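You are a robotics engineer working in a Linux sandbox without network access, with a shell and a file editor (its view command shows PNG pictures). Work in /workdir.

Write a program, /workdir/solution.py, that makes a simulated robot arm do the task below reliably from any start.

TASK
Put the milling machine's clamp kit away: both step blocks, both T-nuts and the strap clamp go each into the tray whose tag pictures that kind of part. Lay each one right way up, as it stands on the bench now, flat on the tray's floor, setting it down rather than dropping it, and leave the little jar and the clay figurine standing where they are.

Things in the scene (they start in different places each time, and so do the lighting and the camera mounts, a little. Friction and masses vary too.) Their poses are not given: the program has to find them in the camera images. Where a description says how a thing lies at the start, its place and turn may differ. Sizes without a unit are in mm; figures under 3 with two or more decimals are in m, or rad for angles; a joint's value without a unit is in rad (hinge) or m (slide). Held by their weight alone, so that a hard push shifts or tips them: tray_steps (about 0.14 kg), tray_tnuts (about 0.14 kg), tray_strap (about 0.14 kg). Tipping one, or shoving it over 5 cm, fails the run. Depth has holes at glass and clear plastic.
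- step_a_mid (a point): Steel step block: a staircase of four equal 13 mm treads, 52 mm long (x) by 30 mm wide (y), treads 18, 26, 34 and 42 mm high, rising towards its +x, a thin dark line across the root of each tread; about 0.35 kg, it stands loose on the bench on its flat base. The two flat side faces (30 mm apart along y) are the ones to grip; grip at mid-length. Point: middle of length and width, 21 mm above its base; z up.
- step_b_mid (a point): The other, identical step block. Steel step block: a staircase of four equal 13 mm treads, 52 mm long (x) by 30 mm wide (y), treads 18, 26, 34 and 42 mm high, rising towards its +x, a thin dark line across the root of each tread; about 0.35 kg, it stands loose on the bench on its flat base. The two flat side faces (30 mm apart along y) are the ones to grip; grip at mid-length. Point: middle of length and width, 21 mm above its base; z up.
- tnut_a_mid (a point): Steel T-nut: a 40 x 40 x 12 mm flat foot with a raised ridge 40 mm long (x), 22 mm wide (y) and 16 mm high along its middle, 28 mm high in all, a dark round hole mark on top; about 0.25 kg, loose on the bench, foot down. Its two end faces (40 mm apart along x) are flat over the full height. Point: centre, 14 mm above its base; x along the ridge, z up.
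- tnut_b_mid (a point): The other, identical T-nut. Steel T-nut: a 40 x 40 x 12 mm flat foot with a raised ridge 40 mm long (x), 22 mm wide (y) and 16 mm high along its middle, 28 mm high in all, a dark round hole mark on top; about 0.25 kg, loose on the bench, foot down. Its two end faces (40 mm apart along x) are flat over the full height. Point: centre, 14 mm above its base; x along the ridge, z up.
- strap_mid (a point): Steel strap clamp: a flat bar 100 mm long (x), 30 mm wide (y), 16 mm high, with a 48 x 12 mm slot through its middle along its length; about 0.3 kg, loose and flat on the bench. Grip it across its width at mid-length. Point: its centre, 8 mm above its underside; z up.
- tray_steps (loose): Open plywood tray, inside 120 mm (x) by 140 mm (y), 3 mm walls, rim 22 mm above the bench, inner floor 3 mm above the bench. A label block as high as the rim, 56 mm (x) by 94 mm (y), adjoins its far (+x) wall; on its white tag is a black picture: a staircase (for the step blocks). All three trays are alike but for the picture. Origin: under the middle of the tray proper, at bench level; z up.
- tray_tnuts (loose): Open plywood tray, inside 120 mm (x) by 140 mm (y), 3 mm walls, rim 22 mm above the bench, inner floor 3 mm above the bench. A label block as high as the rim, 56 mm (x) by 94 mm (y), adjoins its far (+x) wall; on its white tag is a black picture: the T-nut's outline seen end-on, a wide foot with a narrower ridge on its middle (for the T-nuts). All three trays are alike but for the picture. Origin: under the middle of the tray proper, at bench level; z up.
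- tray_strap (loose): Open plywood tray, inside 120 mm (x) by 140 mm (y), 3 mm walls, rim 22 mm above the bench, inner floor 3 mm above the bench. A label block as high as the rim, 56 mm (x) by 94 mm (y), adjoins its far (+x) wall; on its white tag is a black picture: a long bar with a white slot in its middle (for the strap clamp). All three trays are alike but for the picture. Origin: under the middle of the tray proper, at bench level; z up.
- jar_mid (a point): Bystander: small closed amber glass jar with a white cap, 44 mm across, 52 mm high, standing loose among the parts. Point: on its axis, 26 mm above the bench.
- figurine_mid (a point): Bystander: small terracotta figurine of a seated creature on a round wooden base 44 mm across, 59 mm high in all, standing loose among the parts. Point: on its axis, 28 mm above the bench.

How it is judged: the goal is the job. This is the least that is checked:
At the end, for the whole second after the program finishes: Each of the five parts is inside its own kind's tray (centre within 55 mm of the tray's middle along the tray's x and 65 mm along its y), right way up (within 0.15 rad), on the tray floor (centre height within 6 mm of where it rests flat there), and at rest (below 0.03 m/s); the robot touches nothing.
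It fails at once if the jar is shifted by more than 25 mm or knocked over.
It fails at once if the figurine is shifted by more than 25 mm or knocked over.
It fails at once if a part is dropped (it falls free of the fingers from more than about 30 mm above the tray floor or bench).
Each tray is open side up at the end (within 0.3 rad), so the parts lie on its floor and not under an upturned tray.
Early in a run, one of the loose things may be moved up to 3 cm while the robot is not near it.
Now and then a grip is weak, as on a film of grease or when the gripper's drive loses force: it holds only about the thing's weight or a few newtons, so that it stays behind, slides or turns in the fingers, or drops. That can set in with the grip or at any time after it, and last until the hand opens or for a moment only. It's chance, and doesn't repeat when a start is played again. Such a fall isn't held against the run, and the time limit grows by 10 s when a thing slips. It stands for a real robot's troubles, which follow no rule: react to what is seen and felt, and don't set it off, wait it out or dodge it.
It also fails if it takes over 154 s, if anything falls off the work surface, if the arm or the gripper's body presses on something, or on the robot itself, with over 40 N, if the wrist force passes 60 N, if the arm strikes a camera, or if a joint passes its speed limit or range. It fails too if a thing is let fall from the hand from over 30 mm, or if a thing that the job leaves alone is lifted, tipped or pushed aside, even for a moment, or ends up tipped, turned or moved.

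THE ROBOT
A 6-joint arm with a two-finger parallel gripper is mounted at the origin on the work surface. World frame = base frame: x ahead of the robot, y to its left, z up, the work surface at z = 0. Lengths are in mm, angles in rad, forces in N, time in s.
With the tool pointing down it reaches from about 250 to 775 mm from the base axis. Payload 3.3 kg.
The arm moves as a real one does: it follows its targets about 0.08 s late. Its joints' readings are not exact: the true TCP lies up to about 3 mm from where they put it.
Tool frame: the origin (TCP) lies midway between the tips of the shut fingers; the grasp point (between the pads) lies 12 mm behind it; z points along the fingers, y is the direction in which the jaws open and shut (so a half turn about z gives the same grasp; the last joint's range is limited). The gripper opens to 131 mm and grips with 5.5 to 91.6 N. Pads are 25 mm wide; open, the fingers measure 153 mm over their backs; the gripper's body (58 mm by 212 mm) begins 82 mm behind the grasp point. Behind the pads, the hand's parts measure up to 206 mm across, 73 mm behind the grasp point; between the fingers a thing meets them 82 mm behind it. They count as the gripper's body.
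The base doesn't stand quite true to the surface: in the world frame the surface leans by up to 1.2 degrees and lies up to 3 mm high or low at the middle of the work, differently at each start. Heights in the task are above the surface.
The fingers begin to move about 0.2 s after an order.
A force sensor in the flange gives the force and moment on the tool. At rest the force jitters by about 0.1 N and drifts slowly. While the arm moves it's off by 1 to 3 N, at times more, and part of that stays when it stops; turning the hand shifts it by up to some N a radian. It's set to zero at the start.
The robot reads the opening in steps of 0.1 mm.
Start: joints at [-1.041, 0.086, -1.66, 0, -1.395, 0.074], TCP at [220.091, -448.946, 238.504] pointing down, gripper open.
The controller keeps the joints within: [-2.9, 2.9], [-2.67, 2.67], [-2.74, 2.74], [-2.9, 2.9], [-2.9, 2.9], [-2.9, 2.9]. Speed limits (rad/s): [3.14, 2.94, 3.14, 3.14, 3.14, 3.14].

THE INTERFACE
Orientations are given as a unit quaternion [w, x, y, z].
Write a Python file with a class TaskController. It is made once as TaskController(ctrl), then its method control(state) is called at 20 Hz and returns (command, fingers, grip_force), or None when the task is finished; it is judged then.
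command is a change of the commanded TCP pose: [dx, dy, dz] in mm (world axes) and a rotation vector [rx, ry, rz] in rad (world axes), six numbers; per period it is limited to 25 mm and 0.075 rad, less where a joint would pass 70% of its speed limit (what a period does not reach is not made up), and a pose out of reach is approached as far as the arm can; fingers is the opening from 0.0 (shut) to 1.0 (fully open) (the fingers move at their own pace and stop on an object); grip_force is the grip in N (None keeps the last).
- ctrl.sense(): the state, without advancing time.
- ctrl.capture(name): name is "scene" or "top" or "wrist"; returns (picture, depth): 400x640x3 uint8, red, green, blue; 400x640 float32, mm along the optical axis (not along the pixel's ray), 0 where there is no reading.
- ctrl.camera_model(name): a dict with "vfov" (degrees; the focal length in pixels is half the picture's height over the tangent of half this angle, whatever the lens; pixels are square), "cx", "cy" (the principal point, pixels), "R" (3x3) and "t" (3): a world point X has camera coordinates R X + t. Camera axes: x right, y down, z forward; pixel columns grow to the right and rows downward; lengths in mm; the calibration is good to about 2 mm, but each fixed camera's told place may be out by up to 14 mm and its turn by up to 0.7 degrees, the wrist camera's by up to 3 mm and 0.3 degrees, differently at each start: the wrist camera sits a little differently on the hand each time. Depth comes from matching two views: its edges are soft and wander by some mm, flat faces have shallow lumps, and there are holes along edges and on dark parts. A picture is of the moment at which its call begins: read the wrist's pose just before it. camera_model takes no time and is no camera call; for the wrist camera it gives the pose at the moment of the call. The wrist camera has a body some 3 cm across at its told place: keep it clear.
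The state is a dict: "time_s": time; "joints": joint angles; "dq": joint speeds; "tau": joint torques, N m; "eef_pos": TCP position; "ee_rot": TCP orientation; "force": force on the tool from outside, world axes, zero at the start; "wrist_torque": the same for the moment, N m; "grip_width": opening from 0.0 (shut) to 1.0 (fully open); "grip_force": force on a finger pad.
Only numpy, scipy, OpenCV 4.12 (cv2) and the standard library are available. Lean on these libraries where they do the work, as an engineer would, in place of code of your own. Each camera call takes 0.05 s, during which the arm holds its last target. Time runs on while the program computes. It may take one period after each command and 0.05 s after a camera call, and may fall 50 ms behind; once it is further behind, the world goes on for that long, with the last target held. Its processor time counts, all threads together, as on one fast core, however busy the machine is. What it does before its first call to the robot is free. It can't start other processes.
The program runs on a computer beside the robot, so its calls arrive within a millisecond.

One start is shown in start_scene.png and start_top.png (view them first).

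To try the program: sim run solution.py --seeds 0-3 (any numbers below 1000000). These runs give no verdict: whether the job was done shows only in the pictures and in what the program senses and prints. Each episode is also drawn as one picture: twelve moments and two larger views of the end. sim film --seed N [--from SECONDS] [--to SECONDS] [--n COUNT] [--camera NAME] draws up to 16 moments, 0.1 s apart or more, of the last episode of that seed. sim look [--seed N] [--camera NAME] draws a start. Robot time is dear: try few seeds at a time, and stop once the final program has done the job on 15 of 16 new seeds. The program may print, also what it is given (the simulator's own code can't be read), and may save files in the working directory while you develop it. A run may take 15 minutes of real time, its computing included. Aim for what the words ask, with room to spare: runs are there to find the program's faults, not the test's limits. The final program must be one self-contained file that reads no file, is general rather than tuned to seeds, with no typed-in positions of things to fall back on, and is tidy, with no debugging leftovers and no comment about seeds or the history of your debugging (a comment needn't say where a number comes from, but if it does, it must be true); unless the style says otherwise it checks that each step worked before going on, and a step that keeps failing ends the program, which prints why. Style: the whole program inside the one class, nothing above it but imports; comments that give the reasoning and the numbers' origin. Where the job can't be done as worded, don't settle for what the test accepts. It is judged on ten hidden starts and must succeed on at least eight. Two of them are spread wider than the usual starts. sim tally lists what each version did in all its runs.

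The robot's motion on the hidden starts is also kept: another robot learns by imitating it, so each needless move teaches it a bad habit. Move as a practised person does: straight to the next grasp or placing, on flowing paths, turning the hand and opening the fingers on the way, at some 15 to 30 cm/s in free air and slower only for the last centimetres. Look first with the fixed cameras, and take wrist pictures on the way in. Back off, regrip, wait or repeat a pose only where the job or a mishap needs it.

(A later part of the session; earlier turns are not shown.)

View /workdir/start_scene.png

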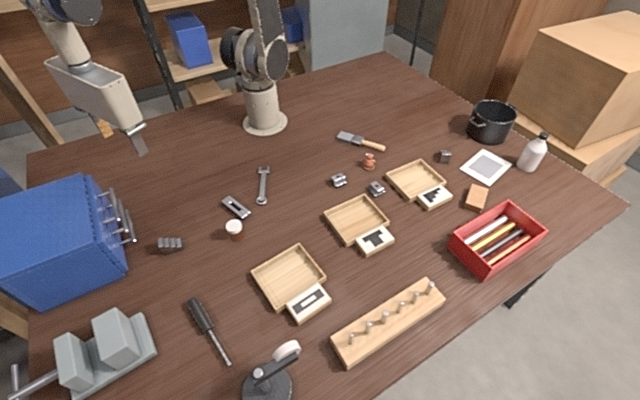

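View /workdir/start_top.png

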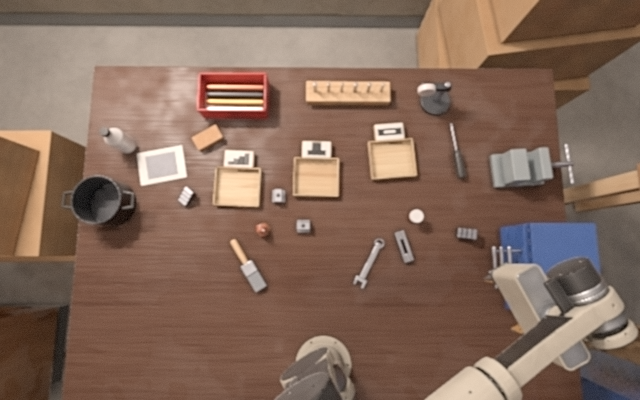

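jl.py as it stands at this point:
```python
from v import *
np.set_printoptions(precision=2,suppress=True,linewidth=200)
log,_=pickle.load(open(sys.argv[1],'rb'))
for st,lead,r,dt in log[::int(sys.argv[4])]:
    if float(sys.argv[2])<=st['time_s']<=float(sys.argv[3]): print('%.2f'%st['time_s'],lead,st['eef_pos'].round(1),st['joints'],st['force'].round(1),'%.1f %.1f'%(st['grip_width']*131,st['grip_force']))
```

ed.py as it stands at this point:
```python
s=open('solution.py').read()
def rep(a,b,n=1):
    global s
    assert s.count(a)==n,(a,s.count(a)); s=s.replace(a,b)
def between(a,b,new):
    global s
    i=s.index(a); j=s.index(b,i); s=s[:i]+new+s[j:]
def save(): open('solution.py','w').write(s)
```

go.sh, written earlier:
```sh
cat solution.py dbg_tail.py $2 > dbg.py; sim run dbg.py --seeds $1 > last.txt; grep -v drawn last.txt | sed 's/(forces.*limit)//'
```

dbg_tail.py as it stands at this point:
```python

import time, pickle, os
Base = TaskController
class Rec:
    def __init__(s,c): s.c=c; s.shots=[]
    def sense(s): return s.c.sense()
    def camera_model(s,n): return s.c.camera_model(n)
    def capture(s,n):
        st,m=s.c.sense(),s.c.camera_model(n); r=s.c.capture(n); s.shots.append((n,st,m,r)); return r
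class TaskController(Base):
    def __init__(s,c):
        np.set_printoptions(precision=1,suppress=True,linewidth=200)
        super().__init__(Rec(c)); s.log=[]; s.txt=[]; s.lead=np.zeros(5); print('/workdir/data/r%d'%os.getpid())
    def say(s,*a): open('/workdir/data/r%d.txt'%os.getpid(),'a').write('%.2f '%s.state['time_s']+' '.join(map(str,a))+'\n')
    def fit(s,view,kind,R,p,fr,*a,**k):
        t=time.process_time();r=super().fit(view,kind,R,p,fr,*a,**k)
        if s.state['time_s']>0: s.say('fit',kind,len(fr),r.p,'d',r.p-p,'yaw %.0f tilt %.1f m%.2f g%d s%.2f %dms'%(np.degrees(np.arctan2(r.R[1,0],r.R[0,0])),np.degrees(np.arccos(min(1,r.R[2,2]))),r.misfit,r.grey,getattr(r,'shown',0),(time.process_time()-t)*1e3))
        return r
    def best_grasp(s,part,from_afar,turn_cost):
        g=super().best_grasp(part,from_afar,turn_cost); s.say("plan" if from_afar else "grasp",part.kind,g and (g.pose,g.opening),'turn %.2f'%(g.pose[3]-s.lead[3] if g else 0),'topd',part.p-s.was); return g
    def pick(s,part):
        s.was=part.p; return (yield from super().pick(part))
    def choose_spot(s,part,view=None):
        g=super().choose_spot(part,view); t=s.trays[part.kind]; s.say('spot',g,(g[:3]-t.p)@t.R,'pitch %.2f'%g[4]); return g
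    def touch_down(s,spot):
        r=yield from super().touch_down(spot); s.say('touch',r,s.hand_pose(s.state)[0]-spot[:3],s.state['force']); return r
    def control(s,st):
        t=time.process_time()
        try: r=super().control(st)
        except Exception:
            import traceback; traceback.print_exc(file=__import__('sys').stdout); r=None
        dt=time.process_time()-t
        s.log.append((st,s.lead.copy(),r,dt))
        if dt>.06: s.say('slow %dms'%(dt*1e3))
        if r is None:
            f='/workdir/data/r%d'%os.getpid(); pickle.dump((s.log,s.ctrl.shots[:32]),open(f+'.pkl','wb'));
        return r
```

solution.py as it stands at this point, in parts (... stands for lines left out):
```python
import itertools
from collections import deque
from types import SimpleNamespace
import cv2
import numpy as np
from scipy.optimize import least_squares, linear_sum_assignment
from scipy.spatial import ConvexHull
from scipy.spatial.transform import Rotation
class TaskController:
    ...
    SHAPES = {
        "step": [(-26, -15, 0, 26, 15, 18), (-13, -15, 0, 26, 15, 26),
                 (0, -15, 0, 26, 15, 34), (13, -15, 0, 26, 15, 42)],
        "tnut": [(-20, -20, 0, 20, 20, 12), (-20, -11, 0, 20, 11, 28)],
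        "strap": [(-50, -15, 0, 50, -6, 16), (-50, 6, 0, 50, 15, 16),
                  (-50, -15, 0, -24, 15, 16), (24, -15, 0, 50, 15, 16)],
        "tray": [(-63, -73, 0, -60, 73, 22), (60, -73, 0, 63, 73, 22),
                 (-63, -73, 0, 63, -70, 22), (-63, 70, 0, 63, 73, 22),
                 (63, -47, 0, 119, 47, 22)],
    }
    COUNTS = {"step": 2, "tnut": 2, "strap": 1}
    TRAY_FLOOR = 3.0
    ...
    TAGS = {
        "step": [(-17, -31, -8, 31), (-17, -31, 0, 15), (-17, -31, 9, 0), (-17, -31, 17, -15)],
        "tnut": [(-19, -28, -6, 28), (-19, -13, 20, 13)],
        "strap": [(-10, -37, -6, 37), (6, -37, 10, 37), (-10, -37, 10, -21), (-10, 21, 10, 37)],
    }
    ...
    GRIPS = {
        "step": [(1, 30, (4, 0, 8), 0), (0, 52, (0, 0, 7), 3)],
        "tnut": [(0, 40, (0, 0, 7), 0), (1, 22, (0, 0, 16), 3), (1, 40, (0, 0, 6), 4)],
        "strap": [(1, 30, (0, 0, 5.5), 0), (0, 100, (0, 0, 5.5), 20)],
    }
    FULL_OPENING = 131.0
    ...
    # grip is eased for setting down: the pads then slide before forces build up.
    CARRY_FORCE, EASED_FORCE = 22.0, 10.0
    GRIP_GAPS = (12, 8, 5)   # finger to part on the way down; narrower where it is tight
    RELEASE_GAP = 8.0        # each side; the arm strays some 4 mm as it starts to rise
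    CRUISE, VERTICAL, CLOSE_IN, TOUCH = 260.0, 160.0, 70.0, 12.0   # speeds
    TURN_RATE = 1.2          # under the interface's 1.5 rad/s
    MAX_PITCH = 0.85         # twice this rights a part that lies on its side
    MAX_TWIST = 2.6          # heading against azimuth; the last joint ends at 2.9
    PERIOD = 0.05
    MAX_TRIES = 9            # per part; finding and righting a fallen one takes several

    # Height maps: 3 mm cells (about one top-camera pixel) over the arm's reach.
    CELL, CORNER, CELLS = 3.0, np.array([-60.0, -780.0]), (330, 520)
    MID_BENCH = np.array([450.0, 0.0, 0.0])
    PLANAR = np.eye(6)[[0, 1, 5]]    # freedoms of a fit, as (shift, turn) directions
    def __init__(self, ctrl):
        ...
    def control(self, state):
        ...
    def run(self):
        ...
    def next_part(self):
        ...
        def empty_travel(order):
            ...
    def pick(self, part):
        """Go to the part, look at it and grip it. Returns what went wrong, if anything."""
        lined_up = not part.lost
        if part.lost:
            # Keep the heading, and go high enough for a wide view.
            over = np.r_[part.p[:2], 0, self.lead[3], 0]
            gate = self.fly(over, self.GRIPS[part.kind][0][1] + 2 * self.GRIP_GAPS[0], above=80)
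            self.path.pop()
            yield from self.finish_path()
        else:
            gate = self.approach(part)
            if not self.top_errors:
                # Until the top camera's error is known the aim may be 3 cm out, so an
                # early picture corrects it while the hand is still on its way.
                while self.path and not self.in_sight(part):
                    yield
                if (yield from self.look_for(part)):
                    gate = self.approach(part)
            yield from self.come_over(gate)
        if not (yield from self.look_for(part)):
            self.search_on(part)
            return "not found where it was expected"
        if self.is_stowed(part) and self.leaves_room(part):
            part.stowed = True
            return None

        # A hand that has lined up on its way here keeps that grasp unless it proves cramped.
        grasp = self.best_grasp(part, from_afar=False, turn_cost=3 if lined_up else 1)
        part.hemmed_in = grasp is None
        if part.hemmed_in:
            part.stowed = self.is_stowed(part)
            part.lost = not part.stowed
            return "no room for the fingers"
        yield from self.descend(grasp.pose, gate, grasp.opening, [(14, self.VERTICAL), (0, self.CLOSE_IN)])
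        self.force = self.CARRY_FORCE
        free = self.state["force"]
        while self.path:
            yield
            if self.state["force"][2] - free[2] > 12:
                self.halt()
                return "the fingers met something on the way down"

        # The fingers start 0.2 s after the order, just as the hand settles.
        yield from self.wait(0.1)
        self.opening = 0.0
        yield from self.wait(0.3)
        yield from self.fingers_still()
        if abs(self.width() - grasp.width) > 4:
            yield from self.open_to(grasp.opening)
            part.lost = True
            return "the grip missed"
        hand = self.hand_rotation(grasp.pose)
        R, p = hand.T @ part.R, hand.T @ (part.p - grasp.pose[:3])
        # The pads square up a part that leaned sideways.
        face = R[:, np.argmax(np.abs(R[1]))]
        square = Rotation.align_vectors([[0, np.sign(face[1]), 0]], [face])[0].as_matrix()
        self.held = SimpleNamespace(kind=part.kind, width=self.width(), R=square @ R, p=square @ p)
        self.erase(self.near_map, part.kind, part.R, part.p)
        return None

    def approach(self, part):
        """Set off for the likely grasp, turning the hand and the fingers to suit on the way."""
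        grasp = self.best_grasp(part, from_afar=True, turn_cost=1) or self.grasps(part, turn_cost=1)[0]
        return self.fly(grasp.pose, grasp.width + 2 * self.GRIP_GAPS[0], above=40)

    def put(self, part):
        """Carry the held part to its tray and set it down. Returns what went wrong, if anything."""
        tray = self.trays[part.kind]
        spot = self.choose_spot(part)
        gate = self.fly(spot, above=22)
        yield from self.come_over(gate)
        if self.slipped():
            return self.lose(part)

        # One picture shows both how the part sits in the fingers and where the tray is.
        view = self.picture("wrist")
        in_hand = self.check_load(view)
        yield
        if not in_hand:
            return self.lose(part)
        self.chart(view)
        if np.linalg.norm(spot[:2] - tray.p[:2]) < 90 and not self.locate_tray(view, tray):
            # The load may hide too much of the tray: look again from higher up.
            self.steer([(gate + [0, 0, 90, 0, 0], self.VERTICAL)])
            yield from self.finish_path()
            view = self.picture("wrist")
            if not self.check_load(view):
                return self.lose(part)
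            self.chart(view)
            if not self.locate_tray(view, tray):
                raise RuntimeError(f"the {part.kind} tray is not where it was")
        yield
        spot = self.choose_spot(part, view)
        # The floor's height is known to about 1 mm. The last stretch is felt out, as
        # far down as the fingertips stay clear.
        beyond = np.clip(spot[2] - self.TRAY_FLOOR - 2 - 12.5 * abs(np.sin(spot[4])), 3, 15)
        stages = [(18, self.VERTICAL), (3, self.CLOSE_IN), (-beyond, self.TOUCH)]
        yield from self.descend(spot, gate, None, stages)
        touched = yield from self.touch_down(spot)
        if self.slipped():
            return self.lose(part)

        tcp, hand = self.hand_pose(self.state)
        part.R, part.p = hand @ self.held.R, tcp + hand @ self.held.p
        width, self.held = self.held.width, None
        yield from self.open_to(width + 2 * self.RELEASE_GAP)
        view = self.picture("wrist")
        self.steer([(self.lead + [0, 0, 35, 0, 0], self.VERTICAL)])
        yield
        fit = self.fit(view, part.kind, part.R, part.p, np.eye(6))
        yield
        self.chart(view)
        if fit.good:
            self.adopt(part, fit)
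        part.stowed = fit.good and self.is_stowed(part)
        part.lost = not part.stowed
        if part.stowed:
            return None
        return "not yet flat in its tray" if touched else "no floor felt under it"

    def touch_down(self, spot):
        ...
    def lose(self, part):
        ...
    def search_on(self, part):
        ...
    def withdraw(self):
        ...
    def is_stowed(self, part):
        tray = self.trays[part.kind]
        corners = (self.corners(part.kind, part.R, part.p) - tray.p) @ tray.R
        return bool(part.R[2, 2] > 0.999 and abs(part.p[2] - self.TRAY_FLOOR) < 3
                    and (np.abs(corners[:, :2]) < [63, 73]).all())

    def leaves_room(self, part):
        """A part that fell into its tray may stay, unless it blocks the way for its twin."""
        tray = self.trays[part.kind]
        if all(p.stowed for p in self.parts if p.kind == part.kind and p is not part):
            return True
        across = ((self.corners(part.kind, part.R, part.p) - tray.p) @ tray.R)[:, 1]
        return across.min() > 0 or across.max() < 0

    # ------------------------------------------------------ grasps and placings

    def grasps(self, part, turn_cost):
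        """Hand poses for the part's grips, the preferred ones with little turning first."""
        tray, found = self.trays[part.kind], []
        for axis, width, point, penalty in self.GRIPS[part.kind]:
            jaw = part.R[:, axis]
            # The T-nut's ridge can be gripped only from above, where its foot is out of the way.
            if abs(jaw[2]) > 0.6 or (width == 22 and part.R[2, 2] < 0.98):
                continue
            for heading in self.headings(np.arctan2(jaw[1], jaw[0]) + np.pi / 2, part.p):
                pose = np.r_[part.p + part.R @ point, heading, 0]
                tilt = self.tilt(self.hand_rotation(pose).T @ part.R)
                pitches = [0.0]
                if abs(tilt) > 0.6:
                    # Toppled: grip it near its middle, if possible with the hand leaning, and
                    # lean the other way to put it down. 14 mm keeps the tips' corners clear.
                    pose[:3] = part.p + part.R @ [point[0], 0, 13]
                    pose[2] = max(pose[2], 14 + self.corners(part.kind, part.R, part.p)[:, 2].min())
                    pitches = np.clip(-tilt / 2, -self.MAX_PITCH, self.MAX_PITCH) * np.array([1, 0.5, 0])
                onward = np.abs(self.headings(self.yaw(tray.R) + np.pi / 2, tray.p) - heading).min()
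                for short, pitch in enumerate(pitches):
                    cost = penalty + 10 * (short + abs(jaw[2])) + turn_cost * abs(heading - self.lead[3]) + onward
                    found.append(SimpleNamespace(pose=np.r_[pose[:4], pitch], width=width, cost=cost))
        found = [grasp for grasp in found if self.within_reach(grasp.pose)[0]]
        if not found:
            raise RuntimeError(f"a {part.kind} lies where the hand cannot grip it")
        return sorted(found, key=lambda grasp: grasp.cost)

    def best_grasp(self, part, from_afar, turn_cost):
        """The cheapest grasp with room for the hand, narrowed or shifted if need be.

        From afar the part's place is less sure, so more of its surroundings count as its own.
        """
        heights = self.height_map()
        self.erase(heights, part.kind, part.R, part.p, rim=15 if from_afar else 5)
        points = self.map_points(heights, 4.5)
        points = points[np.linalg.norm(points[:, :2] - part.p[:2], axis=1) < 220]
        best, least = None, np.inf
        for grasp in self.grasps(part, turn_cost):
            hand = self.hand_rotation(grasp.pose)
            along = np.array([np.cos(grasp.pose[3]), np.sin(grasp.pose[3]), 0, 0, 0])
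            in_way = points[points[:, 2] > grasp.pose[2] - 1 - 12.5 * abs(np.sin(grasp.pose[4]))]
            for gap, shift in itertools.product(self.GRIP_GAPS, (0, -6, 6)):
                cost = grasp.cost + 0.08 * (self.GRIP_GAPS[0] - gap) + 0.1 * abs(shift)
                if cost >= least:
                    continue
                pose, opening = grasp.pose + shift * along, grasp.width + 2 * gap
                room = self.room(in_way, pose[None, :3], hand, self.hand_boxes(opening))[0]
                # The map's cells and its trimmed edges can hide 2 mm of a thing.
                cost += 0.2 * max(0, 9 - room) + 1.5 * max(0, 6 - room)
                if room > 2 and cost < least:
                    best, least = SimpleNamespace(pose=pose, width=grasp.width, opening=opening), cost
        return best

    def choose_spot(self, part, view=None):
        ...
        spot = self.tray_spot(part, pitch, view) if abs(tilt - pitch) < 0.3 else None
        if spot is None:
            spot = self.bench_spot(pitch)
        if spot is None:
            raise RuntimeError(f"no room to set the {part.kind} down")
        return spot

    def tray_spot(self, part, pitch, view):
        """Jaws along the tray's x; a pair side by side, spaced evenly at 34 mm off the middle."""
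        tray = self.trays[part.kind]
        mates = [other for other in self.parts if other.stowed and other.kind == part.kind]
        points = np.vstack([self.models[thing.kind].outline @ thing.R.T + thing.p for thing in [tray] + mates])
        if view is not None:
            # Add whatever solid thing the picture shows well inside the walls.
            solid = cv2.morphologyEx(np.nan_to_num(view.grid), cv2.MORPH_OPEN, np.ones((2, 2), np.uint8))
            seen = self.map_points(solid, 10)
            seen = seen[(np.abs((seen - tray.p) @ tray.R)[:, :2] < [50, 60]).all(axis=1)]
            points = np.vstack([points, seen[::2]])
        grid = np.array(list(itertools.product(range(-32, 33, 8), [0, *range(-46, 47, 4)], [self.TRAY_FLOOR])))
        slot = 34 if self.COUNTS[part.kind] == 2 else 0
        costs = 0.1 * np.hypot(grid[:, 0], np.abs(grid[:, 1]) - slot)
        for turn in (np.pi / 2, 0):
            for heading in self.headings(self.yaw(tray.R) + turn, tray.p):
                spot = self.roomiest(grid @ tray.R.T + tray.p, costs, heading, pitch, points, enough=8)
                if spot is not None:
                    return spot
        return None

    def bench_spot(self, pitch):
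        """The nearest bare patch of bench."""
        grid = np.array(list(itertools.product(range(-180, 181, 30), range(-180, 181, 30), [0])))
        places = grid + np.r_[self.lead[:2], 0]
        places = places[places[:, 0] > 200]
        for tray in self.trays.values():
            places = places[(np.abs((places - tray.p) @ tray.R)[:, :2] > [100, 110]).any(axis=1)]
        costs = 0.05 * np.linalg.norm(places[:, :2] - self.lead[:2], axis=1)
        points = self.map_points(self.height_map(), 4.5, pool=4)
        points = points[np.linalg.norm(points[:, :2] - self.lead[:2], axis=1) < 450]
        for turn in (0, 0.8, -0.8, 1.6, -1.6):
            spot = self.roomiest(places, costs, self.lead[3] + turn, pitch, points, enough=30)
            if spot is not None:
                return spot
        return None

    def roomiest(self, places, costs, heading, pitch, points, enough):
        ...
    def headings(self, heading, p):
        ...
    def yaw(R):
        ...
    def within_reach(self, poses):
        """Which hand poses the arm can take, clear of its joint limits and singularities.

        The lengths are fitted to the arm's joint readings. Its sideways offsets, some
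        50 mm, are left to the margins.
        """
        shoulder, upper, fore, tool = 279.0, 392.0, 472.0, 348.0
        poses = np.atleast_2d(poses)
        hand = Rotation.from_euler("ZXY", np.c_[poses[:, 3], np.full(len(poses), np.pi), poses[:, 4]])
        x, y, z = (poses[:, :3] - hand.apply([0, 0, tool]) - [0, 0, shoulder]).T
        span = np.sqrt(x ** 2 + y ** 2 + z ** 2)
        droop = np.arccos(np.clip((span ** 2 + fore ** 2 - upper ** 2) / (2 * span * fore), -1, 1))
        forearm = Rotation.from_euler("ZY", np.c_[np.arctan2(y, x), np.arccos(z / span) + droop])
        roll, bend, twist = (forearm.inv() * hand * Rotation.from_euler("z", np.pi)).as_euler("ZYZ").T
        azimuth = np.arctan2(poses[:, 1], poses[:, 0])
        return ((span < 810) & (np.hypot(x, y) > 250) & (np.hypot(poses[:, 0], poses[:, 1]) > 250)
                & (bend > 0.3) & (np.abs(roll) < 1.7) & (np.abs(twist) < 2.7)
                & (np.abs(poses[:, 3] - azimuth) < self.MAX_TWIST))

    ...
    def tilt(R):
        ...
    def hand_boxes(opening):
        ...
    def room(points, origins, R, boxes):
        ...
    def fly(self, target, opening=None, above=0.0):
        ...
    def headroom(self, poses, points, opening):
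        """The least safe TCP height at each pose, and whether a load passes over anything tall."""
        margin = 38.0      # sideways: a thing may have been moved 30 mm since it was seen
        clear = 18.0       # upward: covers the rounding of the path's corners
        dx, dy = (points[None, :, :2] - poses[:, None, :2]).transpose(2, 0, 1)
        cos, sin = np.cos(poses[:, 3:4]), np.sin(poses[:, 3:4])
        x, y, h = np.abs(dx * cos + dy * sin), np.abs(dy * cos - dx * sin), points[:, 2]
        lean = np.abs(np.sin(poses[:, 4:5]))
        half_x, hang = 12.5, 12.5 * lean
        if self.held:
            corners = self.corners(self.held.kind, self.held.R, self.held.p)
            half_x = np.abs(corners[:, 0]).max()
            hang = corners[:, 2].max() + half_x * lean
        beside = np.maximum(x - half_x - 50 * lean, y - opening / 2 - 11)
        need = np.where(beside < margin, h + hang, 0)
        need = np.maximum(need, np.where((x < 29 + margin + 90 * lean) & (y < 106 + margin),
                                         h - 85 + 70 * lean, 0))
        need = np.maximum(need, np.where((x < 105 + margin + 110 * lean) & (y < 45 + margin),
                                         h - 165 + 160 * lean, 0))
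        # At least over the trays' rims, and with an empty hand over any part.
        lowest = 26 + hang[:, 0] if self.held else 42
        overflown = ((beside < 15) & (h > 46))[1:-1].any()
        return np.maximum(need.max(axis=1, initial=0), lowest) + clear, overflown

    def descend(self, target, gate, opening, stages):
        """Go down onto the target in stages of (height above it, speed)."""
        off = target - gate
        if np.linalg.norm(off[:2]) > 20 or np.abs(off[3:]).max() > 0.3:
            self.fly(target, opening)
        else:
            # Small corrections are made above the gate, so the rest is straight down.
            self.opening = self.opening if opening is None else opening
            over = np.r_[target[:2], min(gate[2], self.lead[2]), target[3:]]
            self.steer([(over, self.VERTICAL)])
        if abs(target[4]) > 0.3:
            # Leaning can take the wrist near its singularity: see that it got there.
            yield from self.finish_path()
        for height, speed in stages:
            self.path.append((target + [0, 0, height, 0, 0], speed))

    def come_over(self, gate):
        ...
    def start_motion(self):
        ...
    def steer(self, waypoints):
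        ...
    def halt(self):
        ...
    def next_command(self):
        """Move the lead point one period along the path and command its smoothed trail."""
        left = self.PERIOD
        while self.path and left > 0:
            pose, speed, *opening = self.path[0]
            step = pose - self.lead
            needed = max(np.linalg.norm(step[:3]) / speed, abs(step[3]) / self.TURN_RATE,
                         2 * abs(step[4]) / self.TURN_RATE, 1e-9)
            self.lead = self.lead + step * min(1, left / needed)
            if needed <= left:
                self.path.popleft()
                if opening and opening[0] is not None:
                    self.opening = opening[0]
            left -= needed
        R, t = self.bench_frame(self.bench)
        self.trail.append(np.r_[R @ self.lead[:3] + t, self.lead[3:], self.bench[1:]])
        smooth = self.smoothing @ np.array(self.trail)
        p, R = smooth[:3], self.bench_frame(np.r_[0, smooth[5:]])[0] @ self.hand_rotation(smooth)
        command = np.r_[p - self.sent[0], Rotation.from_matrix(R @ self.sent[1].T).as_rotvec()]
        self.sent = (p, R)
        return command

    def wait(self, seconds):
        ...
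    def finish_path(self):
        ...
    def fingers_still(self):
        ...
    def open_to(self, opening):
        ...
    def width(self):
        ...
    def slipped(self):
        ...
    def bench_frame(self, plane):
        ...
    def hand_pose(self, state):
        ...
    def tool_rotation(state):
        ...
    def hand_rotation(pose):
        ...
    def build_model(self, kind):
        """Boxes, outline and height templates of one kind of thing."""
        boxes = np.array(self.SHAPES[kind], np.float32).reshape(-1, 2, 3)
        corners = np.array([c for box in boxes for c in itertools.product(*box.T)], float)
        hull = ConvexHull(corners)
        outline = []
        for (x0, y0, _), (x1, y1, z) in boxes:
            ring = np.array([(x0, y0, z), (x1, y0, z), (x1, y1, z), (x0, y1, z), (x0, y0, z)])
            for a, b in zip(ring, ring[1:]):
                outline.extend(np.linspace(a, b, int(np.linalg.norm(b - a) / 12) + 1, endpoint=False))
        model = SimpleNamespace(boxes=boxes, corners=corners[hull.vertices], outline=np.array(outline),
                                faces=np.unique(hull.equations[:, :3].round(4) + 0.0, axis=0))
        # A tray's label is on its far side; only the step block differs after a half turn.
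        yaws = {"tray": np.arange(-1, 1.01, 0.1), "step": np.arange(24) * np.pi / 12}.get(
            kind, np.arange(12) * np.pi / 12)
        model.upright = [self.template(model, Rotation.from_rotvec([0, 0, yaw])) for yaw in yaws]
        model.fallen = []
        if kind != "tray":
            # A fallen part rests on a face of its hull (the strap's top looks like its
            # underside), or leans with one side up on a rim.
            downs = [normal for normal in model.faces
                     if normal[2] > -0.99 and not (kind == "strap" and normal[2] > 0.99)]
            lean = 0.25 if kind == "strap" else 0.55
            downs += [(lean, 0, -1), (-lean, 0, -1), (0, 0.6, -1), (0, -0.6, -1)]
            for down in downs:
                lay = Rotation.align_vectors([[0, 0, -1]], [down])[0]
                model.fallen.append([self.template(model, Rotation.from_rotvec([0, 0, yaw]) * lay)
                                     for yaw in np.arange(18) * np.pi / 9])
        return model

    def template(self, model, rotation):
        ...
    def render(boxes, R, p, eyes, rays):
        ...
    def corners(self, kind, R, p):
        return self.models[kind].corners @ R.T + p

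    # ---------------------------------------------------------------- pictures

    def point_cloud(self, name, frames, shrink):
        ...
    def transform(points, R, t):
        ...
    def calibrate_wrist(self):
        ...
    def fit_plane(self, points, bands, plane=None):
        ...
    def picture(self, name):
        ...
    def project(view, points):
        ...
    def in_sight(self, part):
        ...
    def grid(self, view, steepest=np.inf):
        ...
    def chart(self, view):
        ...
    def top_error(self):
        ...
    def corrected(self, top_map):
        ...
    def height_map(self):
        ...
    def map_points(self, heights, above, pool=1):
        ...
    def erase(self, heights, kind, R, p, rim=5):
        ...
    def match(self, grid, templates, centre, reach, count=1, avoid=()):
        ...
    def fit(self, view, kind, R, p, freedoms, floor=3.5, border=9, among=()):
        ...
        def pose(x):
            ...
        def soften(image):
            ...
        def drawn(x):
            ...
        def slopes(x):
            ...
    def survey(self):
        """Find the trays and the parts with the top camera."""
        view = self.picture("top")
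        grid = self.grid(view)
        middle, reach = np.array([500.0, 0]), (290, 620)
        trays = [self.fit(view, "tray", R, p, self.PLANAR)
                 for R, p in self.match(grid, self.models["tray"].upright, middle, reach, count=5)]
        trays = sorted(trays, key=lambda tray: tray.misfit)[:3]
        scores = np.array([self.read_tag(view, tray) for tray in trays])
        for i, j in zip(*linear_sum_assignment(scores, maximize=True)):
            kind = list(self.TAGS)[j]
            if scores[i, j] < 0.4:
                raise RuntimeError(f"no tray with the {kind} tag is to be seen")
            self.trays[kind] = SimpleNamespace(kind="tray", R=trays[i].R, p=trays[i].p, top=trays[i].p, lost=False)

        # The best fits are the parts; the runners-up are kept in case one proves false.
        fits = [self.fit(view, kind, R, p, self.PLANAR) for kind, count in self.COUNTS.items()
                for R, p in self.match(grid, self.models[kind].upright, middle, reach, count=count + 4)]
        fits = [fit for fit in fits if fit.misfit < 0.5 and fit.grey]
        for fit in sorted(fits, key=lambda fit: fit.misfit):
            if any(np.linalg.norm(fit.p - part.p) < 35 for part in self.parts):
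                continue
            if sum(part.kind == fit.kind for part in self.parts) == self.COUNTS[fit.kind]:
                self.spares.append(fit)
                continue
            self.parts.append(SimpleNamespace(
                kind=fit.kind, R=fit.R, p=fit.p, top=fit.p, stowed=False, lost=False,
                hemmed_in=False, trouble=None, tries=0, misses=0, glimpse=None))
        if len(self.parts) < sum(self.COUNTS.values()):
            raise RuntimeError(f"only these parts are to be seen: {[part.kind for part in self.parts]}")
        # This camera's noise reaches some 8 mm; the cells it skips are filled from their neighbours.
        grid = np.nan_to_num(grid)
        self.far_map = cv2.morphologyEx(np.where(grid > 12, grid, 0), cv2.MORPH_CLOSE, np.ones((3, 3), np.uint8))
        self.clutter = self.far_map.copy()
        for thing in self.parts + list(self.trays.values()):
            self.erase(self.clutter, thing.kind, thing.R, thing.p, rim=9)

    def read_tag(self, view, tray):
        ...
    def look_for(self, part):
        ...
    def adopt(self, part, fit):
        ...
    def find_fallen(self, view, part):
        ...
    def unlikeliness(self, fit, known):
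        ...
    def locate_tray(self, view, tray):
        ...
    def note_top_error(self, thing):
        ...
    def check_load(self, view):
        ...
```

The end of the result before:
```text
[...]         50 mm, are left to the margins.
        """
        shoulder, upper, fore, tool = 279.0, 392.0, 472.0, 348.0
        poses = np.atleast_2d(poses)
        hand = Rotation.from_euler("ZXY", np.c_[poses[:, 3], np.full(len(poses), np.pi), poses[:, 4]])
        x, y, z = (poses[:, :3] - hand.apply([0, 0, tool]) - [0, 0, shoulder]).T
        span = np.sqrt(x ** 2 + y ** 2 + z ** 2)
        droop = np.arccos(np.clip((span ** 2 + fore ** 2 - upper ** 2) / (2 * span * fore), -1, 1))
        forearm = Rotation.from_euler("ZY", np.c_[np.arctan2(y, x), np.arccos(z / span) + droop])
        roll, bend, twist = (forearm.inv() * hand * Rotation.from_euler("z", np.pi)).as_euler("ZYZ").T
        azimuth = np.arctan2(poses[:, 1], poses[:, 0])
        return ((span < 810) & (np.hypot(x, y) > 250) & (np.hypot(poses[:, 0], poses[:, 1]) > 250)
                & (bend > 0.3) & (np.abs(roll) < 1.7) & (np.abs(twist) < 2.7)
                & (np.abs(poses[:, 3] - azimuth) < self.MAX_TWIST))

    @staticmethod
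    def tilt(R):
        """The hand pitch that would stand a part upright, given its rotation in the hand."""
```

```bash
cd /workdir; F='!/ fit .* m0\.[3-9]| fit .*minf| fit .* m[1-9]|slow/'; awk '$1>19' data/r6572.txt | awk '/tray|spot|grasp|fit step 4/' | cut -c1-130; echo; awk "$F" data/r6575.txt | awk '$1>12 && $1<23' | cut -c1-130;  python3 pl.py data/r6572.pkl 18 30; cp pics/b.png pics/c.png; python3 pl.py data/r6575.pkl 11 24; python3 jl.py data/r6575.pkl 14.8 16.3 2; python3 -c "
import cv2,numpy as np
cv2.imwrite('pics/b.png',np.vstack([cv2.imread('pics/c.png'),cv2.imread('pics/b.png')]))"
```

View /workdir/pics/b.png

```text
19.48 fit step 4 [-41.7  11.4  22.5] d [-45.7  11.4 -69.5] yaw -180 tilt 5.5 minf g0 s0.00 19ms
19.48 fit step 4 [12.7  7.6 64.9] d [  8.7   7.6 -19.1] yaw -180 tilt 16.3 m1.00 g1 s0.85 23ms
19.48 fit step 4 [23.5  4.1 35.2] d [ 15.7   4.1 -52.5] yaw -180 tilt 55.0 minf g0 s0.00 15ms
19.48 fit step 4 [14.7  0.5 38.8] d [ 15.9   0.5 -44.3] yaw -180 tilt 72.4 minf g0 s0.00 23ms
19.48 fit step 4 [13.2  0.9 81.9] d [  4.3   0.9 -10.9] yaw -180 tilt 70.6 m1.01 g1 s0.86 23ms
19.48 fit step 4 [-7.5  1.6 73.1] d [ -1.5   1.6 -12.3] yaw -180 tilt 77.5 m0.99 g1 s0.93 20ms
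20.43 fit tray 3 [598.   91.5   0. ] d [ 0.6 -1.5  0. ] yaw 7 tilt 0.0 m0.14 g1 s0.40 19ms
20.43 fit tray 3 [510.2 263.8   0. ] d [-0.3  2.8  0. ] yaw 5 tilt 0.0 m0.11 g1 s0.93 31ms
20.43 grasp step (array([500.2, 220.8,  18.3,  -0.2,  -0.8]), 76) turn 1.31 topd [-27.6  -7.5  18.2]
23.23 spot [512.9 229.9  22.   -1.5   0.8] [ -0.  -34.1  22. ] pitch 0.78
26.27 fit step 4 [-13.4  -1.4  88. ] d [ 0.  -1.4  1.4] yaw 90 tilt 48.6 m0.04 g1 s0.83 11ms
26.38 fit tray 3 [494.2 269.9   0. ] d [ 0.  -0.1  0. ] yaw 11 tilt 0.0 minf g0 s0.06 20ms
26.38 fit tray 3 [504.1 281.5   0. ] d [-6.  17.6  0. ] yaw 12 tilt 0.0 minf g0 s0.04 19ms
27.23 fit step 4 [-12.9  -0.5  87.9] d [ 0.5 -0.5  1.4] yaw 90 tilt 48.2 m0.04 g1 s0.82 15ms
27.23 fit tray 3 [510.1 275.    0. ] d [ 34.1 -13.    0. ] yaw 9 tilt 0.0 minf g0 s0.01 27ms
27.23 fit tray 3 [512.8 263.8   0. ] d [ 2.7 -0.   0. ] yaw 3 tilt 0.0 minf g0 s0.01 23ms

13.22 fit tray 3 [ 639.  -274.2    0. ] d [-0.5  1.8  0. ] yaw -8 tilt 0.0 m0.19 g1 s0.97 27ms
13.22 fit step 6 [ 629.  -267.9    4.5] d [-1.  -0.9  4.5] yaw 22 tilt 3.4 m0.19 g1 s1.00 15ms
13.22 fit step 6 [ 658.1 -252.2   22.5] d [-0.6  4.6 -3.5] yaw -121 tilt 117.2 m0.25 g1 s0.99 23ms
13.22 fit step 6 [ 625.8 -270.2   32.3] d [0.1 0.5 3.3] yaw 20 tilt 148.3 m0.08 g1 s1.00 20ms
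13.22 fit step 6 [ 623.1 -255.1   19.3] d [3.6 2.  4.3] yaw 41 tilt 93.8 m0.29 g1 s1.00 24ms
13.22 fit step 6 [ 629.4 -269.6   34.2] d [-3.6 -2.6 -7.8] yaw -161 tilt 149.7 m0.20 g1 s0.99 23ms
13.22 fit step 6 [ 628.3 -267.4    6.3] d [ 1.8  3.1 -6.2] yaw 23 tilt 14.2 m0.26 g1 s1.00 27ms
13.22 fit step 6 [ 628.8 -263.6    6. ] d [-11.2   1.9  -6.6] yaw 24 tilt 12.7 m0.23 g1 s0.99 24ms
13.22 fit step 6 [ 629.  -268.5    4.6] d [-4.   6.3 -3.1] yaw 21 tilt 4.3 m0.19 g1 s0.99 19ms
13.22 fit step 6 [ 625.2 -261.1    5.2] d [ 2.2 -0.6 -2.5] yaw 38 tilt 28.1 m0.27 g1 s0.99 16ms
13.22 fit step 6 [ 625.8 -270.2   32.3] d [ 0.  0. -0.] yaw 20 tilt 148.3 m0.08 g1 s1.00 11ms
13.22 grasp step (array([ 632. , -267.4,   21.2,   -1.2,    0.8]), 62) turn 0.50 topd [-13.6 -25.2  32.3]
18.29 fit tray 3 [ 637.6 -274.5    0. ] d [-0.6 -1.5  0. ] yaw -9 tilt 0.0 m0.13 g1 s0.97 32ms
18.29 fit step 6 [ 630.6 -267.2    5.9] d [-2.4  2.8  5.9] yaw 24 tilt 4.1 m0.21 g1 s1.00 23ms
18.29 fit step 6 [ 658.1 -251.7   22.8] d [-3.6  5.1 -3.2] yaw -109 tilt 112.8 m0.24 g1 s1.00 31ms
18.29 fit step 6 [ 626.1 -270.7   32.5] d [0.5 0.  3.5] yaw 23 tilt 148.3 m0.07 g1 s1.00 27ms
18.29 fit step 6 [ 630.9 -269.5   34.5] d [-5.1 -2.5 -7.5] yaw -160 tilt 150.7 m0.21 g1 s1.00 32ms
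18.29 fit step 6 [ 632.8 -262.7    6.1] d [-7.3  2.8 -6.4] yaw 18 tilt 13.9 m0.28 g1 s1.00 19ms
18.29 fit step 6 [ 629.3 -267.2    4.7] d [-3.7  7.6 -3. ] yaw 18 tilt 6.2 m0.24 g1 s1.00 19ms
18.29 fit step 6 [ 624.8 -260.9    7.2] d [-1.2 -0.5 -0.5] yaw 39 tilt 32.2 m0.26 g1 s1.00 15ms
18.29 fit step 6 [ 626.1 -270.6   32.5] d [0.  0.1 0. ] yaw 22 tilt 148.4 m0.06 g1 s1.00 19ms
18.29 grasp step (array([ 634.6, -273.3,   21.4,   -1.2,    0.8]), 68) turn 0.04 topd [ 0.4 -0.4  0.2]
14.89 [ 632.01 -267.43   73.47   -1.22    0.85] [ 631.  -268.9   79.5] [-0.04  0.5  -1.84 -1.09 -0.84  2.01] [-1.2  3.2 -0.1] 62.0 0.0
14.99 [ 632.01 -267.43   73.47   -1.22    0.85] [ 630.6 -270.    77.6] [-0.04  0.5  -1.88 -1.19 -0.83  2.09] [-1.3  2.3 -0.3] 62.0 0.0
15.09 [ 632.01 -267.43   73.47   -1.22    0.85] [ 630.6 -270.6   76.6] [-0.04  0.5  -1.89 -1.24 -0.83  2.13] [-1.2  2.8 -0.1] 62.0 0.0
15.19 [ 632.01 -267.43   57.47   -1.22    0.85] [ 631.1 -270.3   75.9] [-0.04  0.5  -1.9  -1.25 -0.83  2.14] [-1.6  2.6  0. ] 62.0 0.0
15.29 [ 632.01 -267.43   41.47   -1.22    0.85] [ 631.8 -269.5   74.2] [-0.04  0.51 -1.9  -1.25 -0.83  2.15] [-1.1  2.1  0.9] 62.0 0.0
15.39 [ 632.01 -267.43   30.94   -1.22    0.85] [ 632.9 -268.7   69. ] [-0.04  0.52 -1.9  -1.26 -0.82  2.16] [-1.5  2.9  0.7] 62.0 0.0
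15.49 [ 632.01 -267.43   23.94   -1.22    0.85] [ 633.3 -267.5   57.6] [-0.04  0.54 -1.9  -1.28 -0.81  2.19] [-1.3  2.2  0.5] 62.0 0.0
15.59 [ 632.01 -267.43   21.2    -1.22    0.85] [ 632.9 -266.1   42.8] [-0.04  0.56 -1.9  -1.31 -0.81  2.22] [-0.7  2.1  0. ] 62.0 0.0
15.69 [ 632.01 -267.43   21.2    -1.22    0.85] [ 632.6 -265.1   30.4] [-0.04  0.59 -1.9  -1.33 -0.8   2.24] [-0.7  2.2 -0.6] 62.0 0.0
15.79 [ 632.01 -267.43   21.2    -1.22    0.85] [ 632.1 -265.8   23.7] [-0.04  0.6  -1.9  -1.34 -0.8   2.26] [-4.   3.  11.8] 62.0 4.7
15.89 [ 632.01 -267.43   21.2    -1.22    0.85] [ 632.5 -266.6   22.5] [-0.04  0.6  -1.9  -1.35 -0.8   2.27] [-4.   5.9 16.8] 62.0 6.7
15.99 [ 632.01 -267.43   21.2    -1.22    0.85] [ 632.8 -266.8   22.6] [-0.04  0.6  -1.9  -1.35 -0.8   2.27] [-3.8  5.3 16.5] 60.0 19.7
16.09 [ 632.01 -267.43   29.2    -1.22    0.85] [ 632.8 -266.8   22.6] [-0.04  0.6  -1.9  -1.35 -0.8   2.27] [-3.7  5.6 16.5] 59.9 19.8
16.19 [ 632.01 -267.43   45.2    -1.22    0.85] [ 632.8 -266.8   22.6] [-0.04  0.6  -1.9  -1.35 -0.8   2.27] [-3.7  5.6 16.5] 59.9 19.8
16.29 [ 632.01 -267.43   61.2    -1.22    0.85] [ 632.7 -266.7   22.9] [-0.04  0.6  -1.9  -1.35 -0.8   2.26] [1.  3.7 5.9] 61.4 4.2
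```

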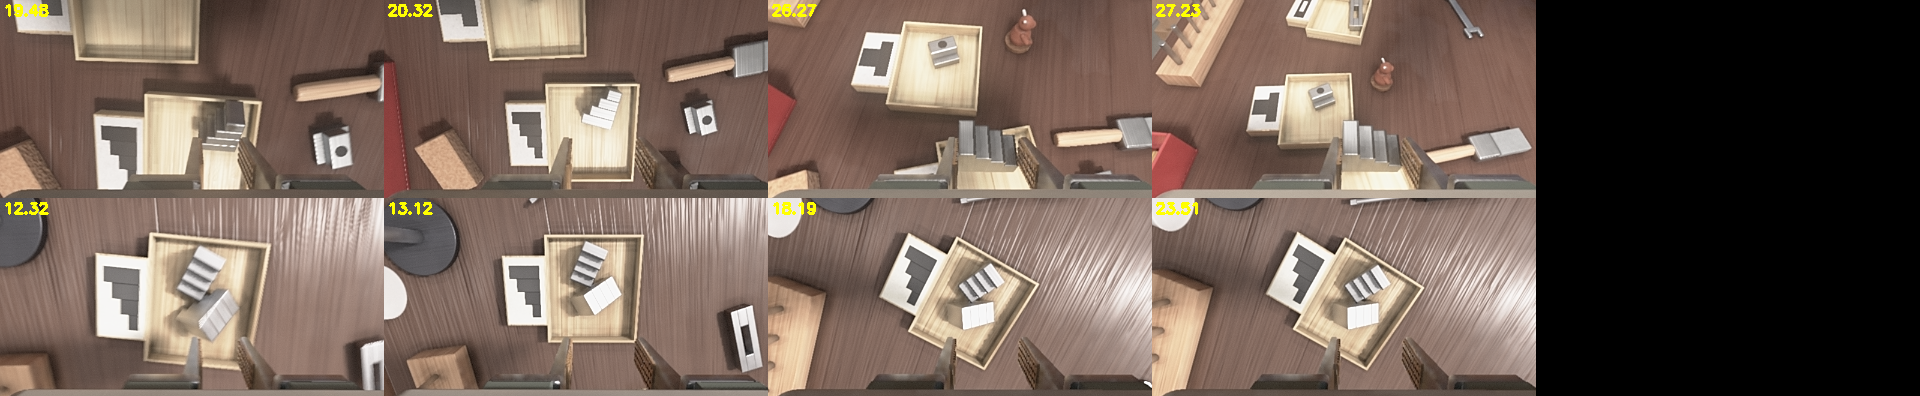

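```bash
cd /workdir; python3 - <<'E'
from ed import *
between("        free = self.state[\"force\"]\n","        hand = self.hand_rotation(grasp.pose)\n        R, p = hand.T",'''        if not (yield from self.reach_down()):
            part.lost, part.failed = True, part.failed + [grasp]
            return "the fingers met something on the way down"
        yield from self.fingers_still()
        if abs(self.width() - grasp.width) > 4:
            yield from self.open_to(grasp.opening)
            part.lost, part.failed = True, part.failed + [grasp]
            return "the grip missed"
''')
rep('''    def put(self, part):''','''    def reach_down(self):
        """Follow the descent and start to close. Returns False if the fingers land on something."""
        free, opening, since_end = self.state["force"][2], self.opening, 0
        while since_end < 8:
            yield
            since_end += not self.path
            if since_end == 3:
                # The fingers start 0.2 s after the order, just as the hand settles.
                self.opening = 0.0
            if self.state["force"][2] - free > 12 and self.width() > opening - 2:
                self.opening = opening
                self.halt()
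                return False
        return True

    def put(self, part):''')
rep("misses=0, glimpse=None))","misses=0, glimpse=None, failed=[]))")
rep("""                for short, pitch in enumerate(pitches):
                    cost = penalty + 10 * (short + abs(jaw[2])) + turn_cost * abs(heading - self.lead[3]) + onward
""","""                failures = sum(old.width == width and abs(old.pose[3] - heading) < 0.4 for old in part.failed)
                for short, pitch in enumerate(pitches):
                    cost = (penalty + 10 * (short + abs(jaw[2]) + failures)
                            + turn_cost * abs(heading - self.lead[3]) + onward)
""")
rep("""        points = self.map_points(heights, 4.5)
        points = points[np.linalg.norm(points[:, :2] - part.p[:2]""","""        # The map loses thin walls and whatever touches the part; the models make up for that.
        located = [thing for thing in self.parts + list(self.trays.values())
                   if thing is not part and thing.top is None and not thing.lost and not from_afar]
        points = np.vstack([self.map_points(heights, 4.5)] + [self.outline(thing) for thing in located])
        points = points[np.linalg.norm(points[:, :2] - part.p[:2]""")
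rep("np.vstack([self.models[thing.kind].outline @ thing.R.T + thing.p for thing in [tray] + mates])","np.vstack([self.outline(thing) for thing in [tray] + mates])")
rep("""        return self.models[kind].corners @ R.T + p
""","""        return self.models[kind].corners @ R.T + p

    def outline(self, thing):
        return self.models[thing.kind].outline @ thing.R.T + thing.p
""")
rep("np.linalg.norm(b - a) / 12)","np.linalg.norm(b - a) / 9)")
between("        tray = self.trays[part.kind]\n        spot = self.choose_spot(part)","        # The floor's height",'''        tray = self.trays[part.kind]
        spot, in_tray = self.choose_spot(part)
        gate = self.fly(spot, above=22)
        yield from self.come_over(gate)

        # One picture shows both how the part sits in the fingers and where the tray is.
        for second_look in (False, True):
            if second_look:
                # The load may hide too much of the tray: try from higher up.
                self.steer([(gate + [0, 0, 90, 0, 0], self.VERTICAL)])
                yield from self.finish_path()
            if self.slipped():
                return self.lose(part)
            view = self.picture("wrist")
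            in_hand = self.check_load(view)
            yield
            if not in_hand:
                return self.lose(part)
            self.chart(view)
            if not in_tray or self.locate_tray(view, tray) or abs(spot[4]) > self.SLIGHT_PITCH:
                break
        else:
            raise RuntimeError(f"the {part.kind} tray is not where it was")
        yield
        spot, _ = self.choose_spot(part, view, try_tray=in_tray)
''')
between("    def choose_spot","    def tray_spot",'''    def choose_spot(self, part, view=None, try_tray=True):
        """The hand pose that sets the held part down level, and whether that is in its tray.

        It goes on the bench first if one lean cannot right it, or if the tray has no room for that.
        """
        tilt = self.tilt(self.held.R)
        pitch = np.clip(tilt, -self.MAX_PITCH, self.MAX_PITCH) if abs(tilt) > 0.09 else 0.0
        # A leaning camera may not see the tray, so it must have been seen from close by before.
        placeable = abs(pitch) <= self.SLIGHT_PITCH or self.trays[part.kind].top is None
        if try_tray and placeable and abs(tilt - pitch) < 0.3:
            spot = self.tray_spot(part, pitch, view)
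            if spot is not None:
                return spot, True
        return self.bench_spot(pitch), False

''')
rep("""enough=30)
            if spot is not None:
                return spot
        return None
""","""enough=30)
            if spot is not None:
                return spot
        raise RuntimeError(f"no room to set the {self.held.kind} down")
""")
rep("if abs(target[4]) > 0.3:","if abs(target[4]) > self.SLIGHT_PITCH:")
rep("    MAX_TWIST =","    SLIGHT_PITCH = 0.3       # up to here the hand reaches and sees as it does upright\n    MAX_TWIST =")
rep("""            if self.slipped():
                break
        return False""","""            if self.slipped():
                self.halt()        # or the shut fingers would come down on it
                break
        return False""")
between("        command = np.r_[p - self.sent[0]","\n    def wait",'''        shift, turn = p - self.sent[0], Rotation.from_matrix(R @ self.sent[1].T).as_rotvec()
        # Stay inside the interface's limits per period, or the excess would be lost.
        shift *= 24 / max(np.linalg.norm(shift), 24)
        turn *= 0.07 / max(np.linalg.norm(turn), 0.07)
        self.sent = (self.sent[0] + shift, Rotation.from_rotvec(turn).as_matrix() @ self.sent[1])
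        return np.r_[shift, turn]
''')
rep("""        # At least over the trays' rims, and with an empty hand over any part.
        lowest = 26 + hang[:, 0] if self.held else 42
""","""        # The fingertips pass over the highest part, even one they have just left behind,
        # and a load passes over the trays' rims.
        lowest = np.maximum(42, 26 + hang[:, 0])
""")
rep("(np.hypot(x, y) > 250) & (np.hypot(poses[:, 0], poses[:, 1]) > 250)","(np.hypot(x, y) > 235) & (np.hypot(poses[:, 0], poses[:, 1]) > 235)")
save()
s=open('dbg_tail.py').read()
s=s.replace("def choose_spot(s,part,view=None):","def choose_spot(s,part,view=None,try_tray=True):").replace("g=super().choose_spot(part,view)","g,it=super().choose_spot(part,view,try_tray)").replace("'pitch %.2f'%g[4]); return g","'pitch %.2f'%g[4]); return g,it")
open('dbg_tail.py','w').write(s)
E
sh go.sh 9 drop.py; sh go.sh 12-14 drop.py
```

```text
seed 9: ran (44.78 s, 2.98 s of it while the program computed)
  peaks : {'wrist_N': 14.67, 'joint_speed': 0.51}
  printed:
    /workdir/data/r17815
    4.7 s, strap: slipped from the fingers
    8.5 s, strap: the grip missed
    14.7 s, tnut: slipped from the fingers
    19.8 s, step: slipped from the fingers
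    20.6 s, step: no room for the fingers
    24.1 s, step: slipped from the fingers
    24.8 s, step: no room for the fingers
    29.5 s, tnut: slipped from the fingers
    31.3 s, step: no room for the fingers
    32.2 s, step: no room for the fingers
    33.1 s, step: no room for the fingers
    34.0 s, step: no room for the fingers
    34.9 s, step: no room for the fingers
    35.8 s, step: no room for the fingers
    36.7 s, step: no room for the fingers
    37.6 s, step: no room for the fingers
    38.5 s, step: no room for the fingers
    39.4 s, step: no room for the fingers
    40.2 s, step: no room for the fingers
    41.1 s, step: no room for the fingers
    42.0 s, step: no room for the fingers
    42.9 s, step: no room for the fingers
    Stopped at 43.5 s: gave up on a step: no room for the fingers
1 run
seed 12: ran (67.45 s, 1.45 s of it while the program computed)
  peaks : {'wrist_N': 12.66, 'joint_speed': 0.47}
  printed:
    /workdir/data/r21909
    5.3 s, tnut: slipped from the fingers
    14.4 s, tnut: not yet flat in its tray
    25.1 s, step: slipped from the fingers
    36.0 s, step: slipped from the fingers
    45.0 s, step: not yet flat in its tray
    55.5 s, tnut: slipped from the fingers
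    60.3 s, strap: slipped from the fingers
    61.0 s, strap: no room for the fingers
    61.8 s, strap: no room for the fingers
    62.5 s, strap: no room for the fingers
    63.1 s, strap: no room for the fingers
    63.7 s, strap: no room for the fingers
    64.3 s, strap: no room for the fingers
    65.0 s, strap: no room for the fingers
    65.6 s, strap: no room for the fingers
    Stopped at 66.2 s: gave up on a strap: no room for the fingers
seed 13: ran (45.83 s, 0.38 s of it while the program computed)
  peaks : {'wrist_N': 10.76, 'joint_speed': 0.54}
  printed:
    /workdir/data/r21912
    4.6 s, strap: slipped from the fingers
    13.6 s, tnut: slipped from the fingers
    16.8 s, tnut: slipped from the fingers
    25.8 s, step: slipped from the fingers
    33.4 s, step: not yet flat in its tray
    43.4 s, step: slipped from the fingers
    All five parts were seen lying flat in their trays.
seed 14: ran (92.57 s, 1.02 s of it while the program computed)
  peaks : {'wrist_N': 11.45, 'joint_speed': 0.58}
  printed:
    /workdir/data/r21913
    5.1 s, strap: slipped from the fingers
    13.3 s, step: slipped from the fingers
    22.2 s, step: not yet flat in its tray
    28.6 s, tnut: slipped from the fingers
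    36.1 s, tnut: not yet flat in its tray
    46.3 s, tnut: not yet flat in its tray
    56.5 s, tnut: slipped from the fingers
    62.3 s, tnut: not yet flat in its tray
    74.7 s, step: slipped from the fingers
    83.2 s, step: not yet flat in its tray
    All five parts were seen lying flat in their trays.
3 run
```

```bash
cd /workdir; python3 pl.py data/r17815.pkl 20 33; cp pics/b.png pics/c.png; python3 pl.py data/r21909.pkl 60 63; python3 -c "
import cv2,numpy as np
cv2.imwrite('pics/b.png',np.vstack([cv2.imread('pics/c.png'),cv2.imread('pics/b.png')]))"; grep -B1 "grasp.*None" data/r17815.txt | head -6;  grep -B1 "grasp.*None" data/r21909.txt | head -3;  grep "fit tray" data/r17815.txt | tail -2; grep "fit tray" data/r21909.txt | tail -1
```

View /workdir/pics/b.png

```text
20.57 fit step 6 [487.9 230.2  18. ] d [ 0.   0.2 -0.3] yaw 89 tilt 89.0 m0.06 g1 s1.00 20ms
20.57 grasp step None turn 0.00 topd [-22.2  -1.2  18. ]
--
24.82 fit step 6 [510.1 299.3  19.5] d [-0.1 -0.1  0.4] yaw -79 tilt 93.0 m0.08 g1 s1.00 19ms
24.82 grasp step None turn 0.00 topd [ 2.4  4.  19.5]
--
61.02 fit strap 6 [ 495.4 -108.1   15.8] d [-0.1 -0.   0.1] yaw 55 tilt 14.8 m0.11 g1 s0.99 20ms
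61.02 grasp strap None turn 0.00 topd [-9.3 58.6 15.8]
--
42.93 fit tray 3 [509.  265.4   0. ] d [ 1.6 -1.6  0. ] yaw 5 tilt 0.0 m0.23 g1 s0.70 35ms
42.93 fit tray 3 [508.9 265.6   0. ] d [-0.8  0.2  0. ] yaw 5 tilt 0.0 m0.20 g1 s0.71 29ms
65.59 fit tray 3 [ 512.8 -203.4    0. ] d [-0.9 -0.3  0. ] yaw -0 tilt 0.0 m0.59 g1 s0.27 11ms
Traceback (most recent call last):
  File "/workdir/pl.py", line 21, in <module>
    cv2.imwrite('pics/b.png',np.vstack([np.hstack(ims[i:i+5]) for i in range(0,len(ims),5)]))
                             ~~~~~~~~~^^^^^^^^^^^^^^^^^^^^^^^^^^^^^^^^^^^^^^^^^^^^^^^^^^^^^^
ValueError: need at least one array to concatenate
```

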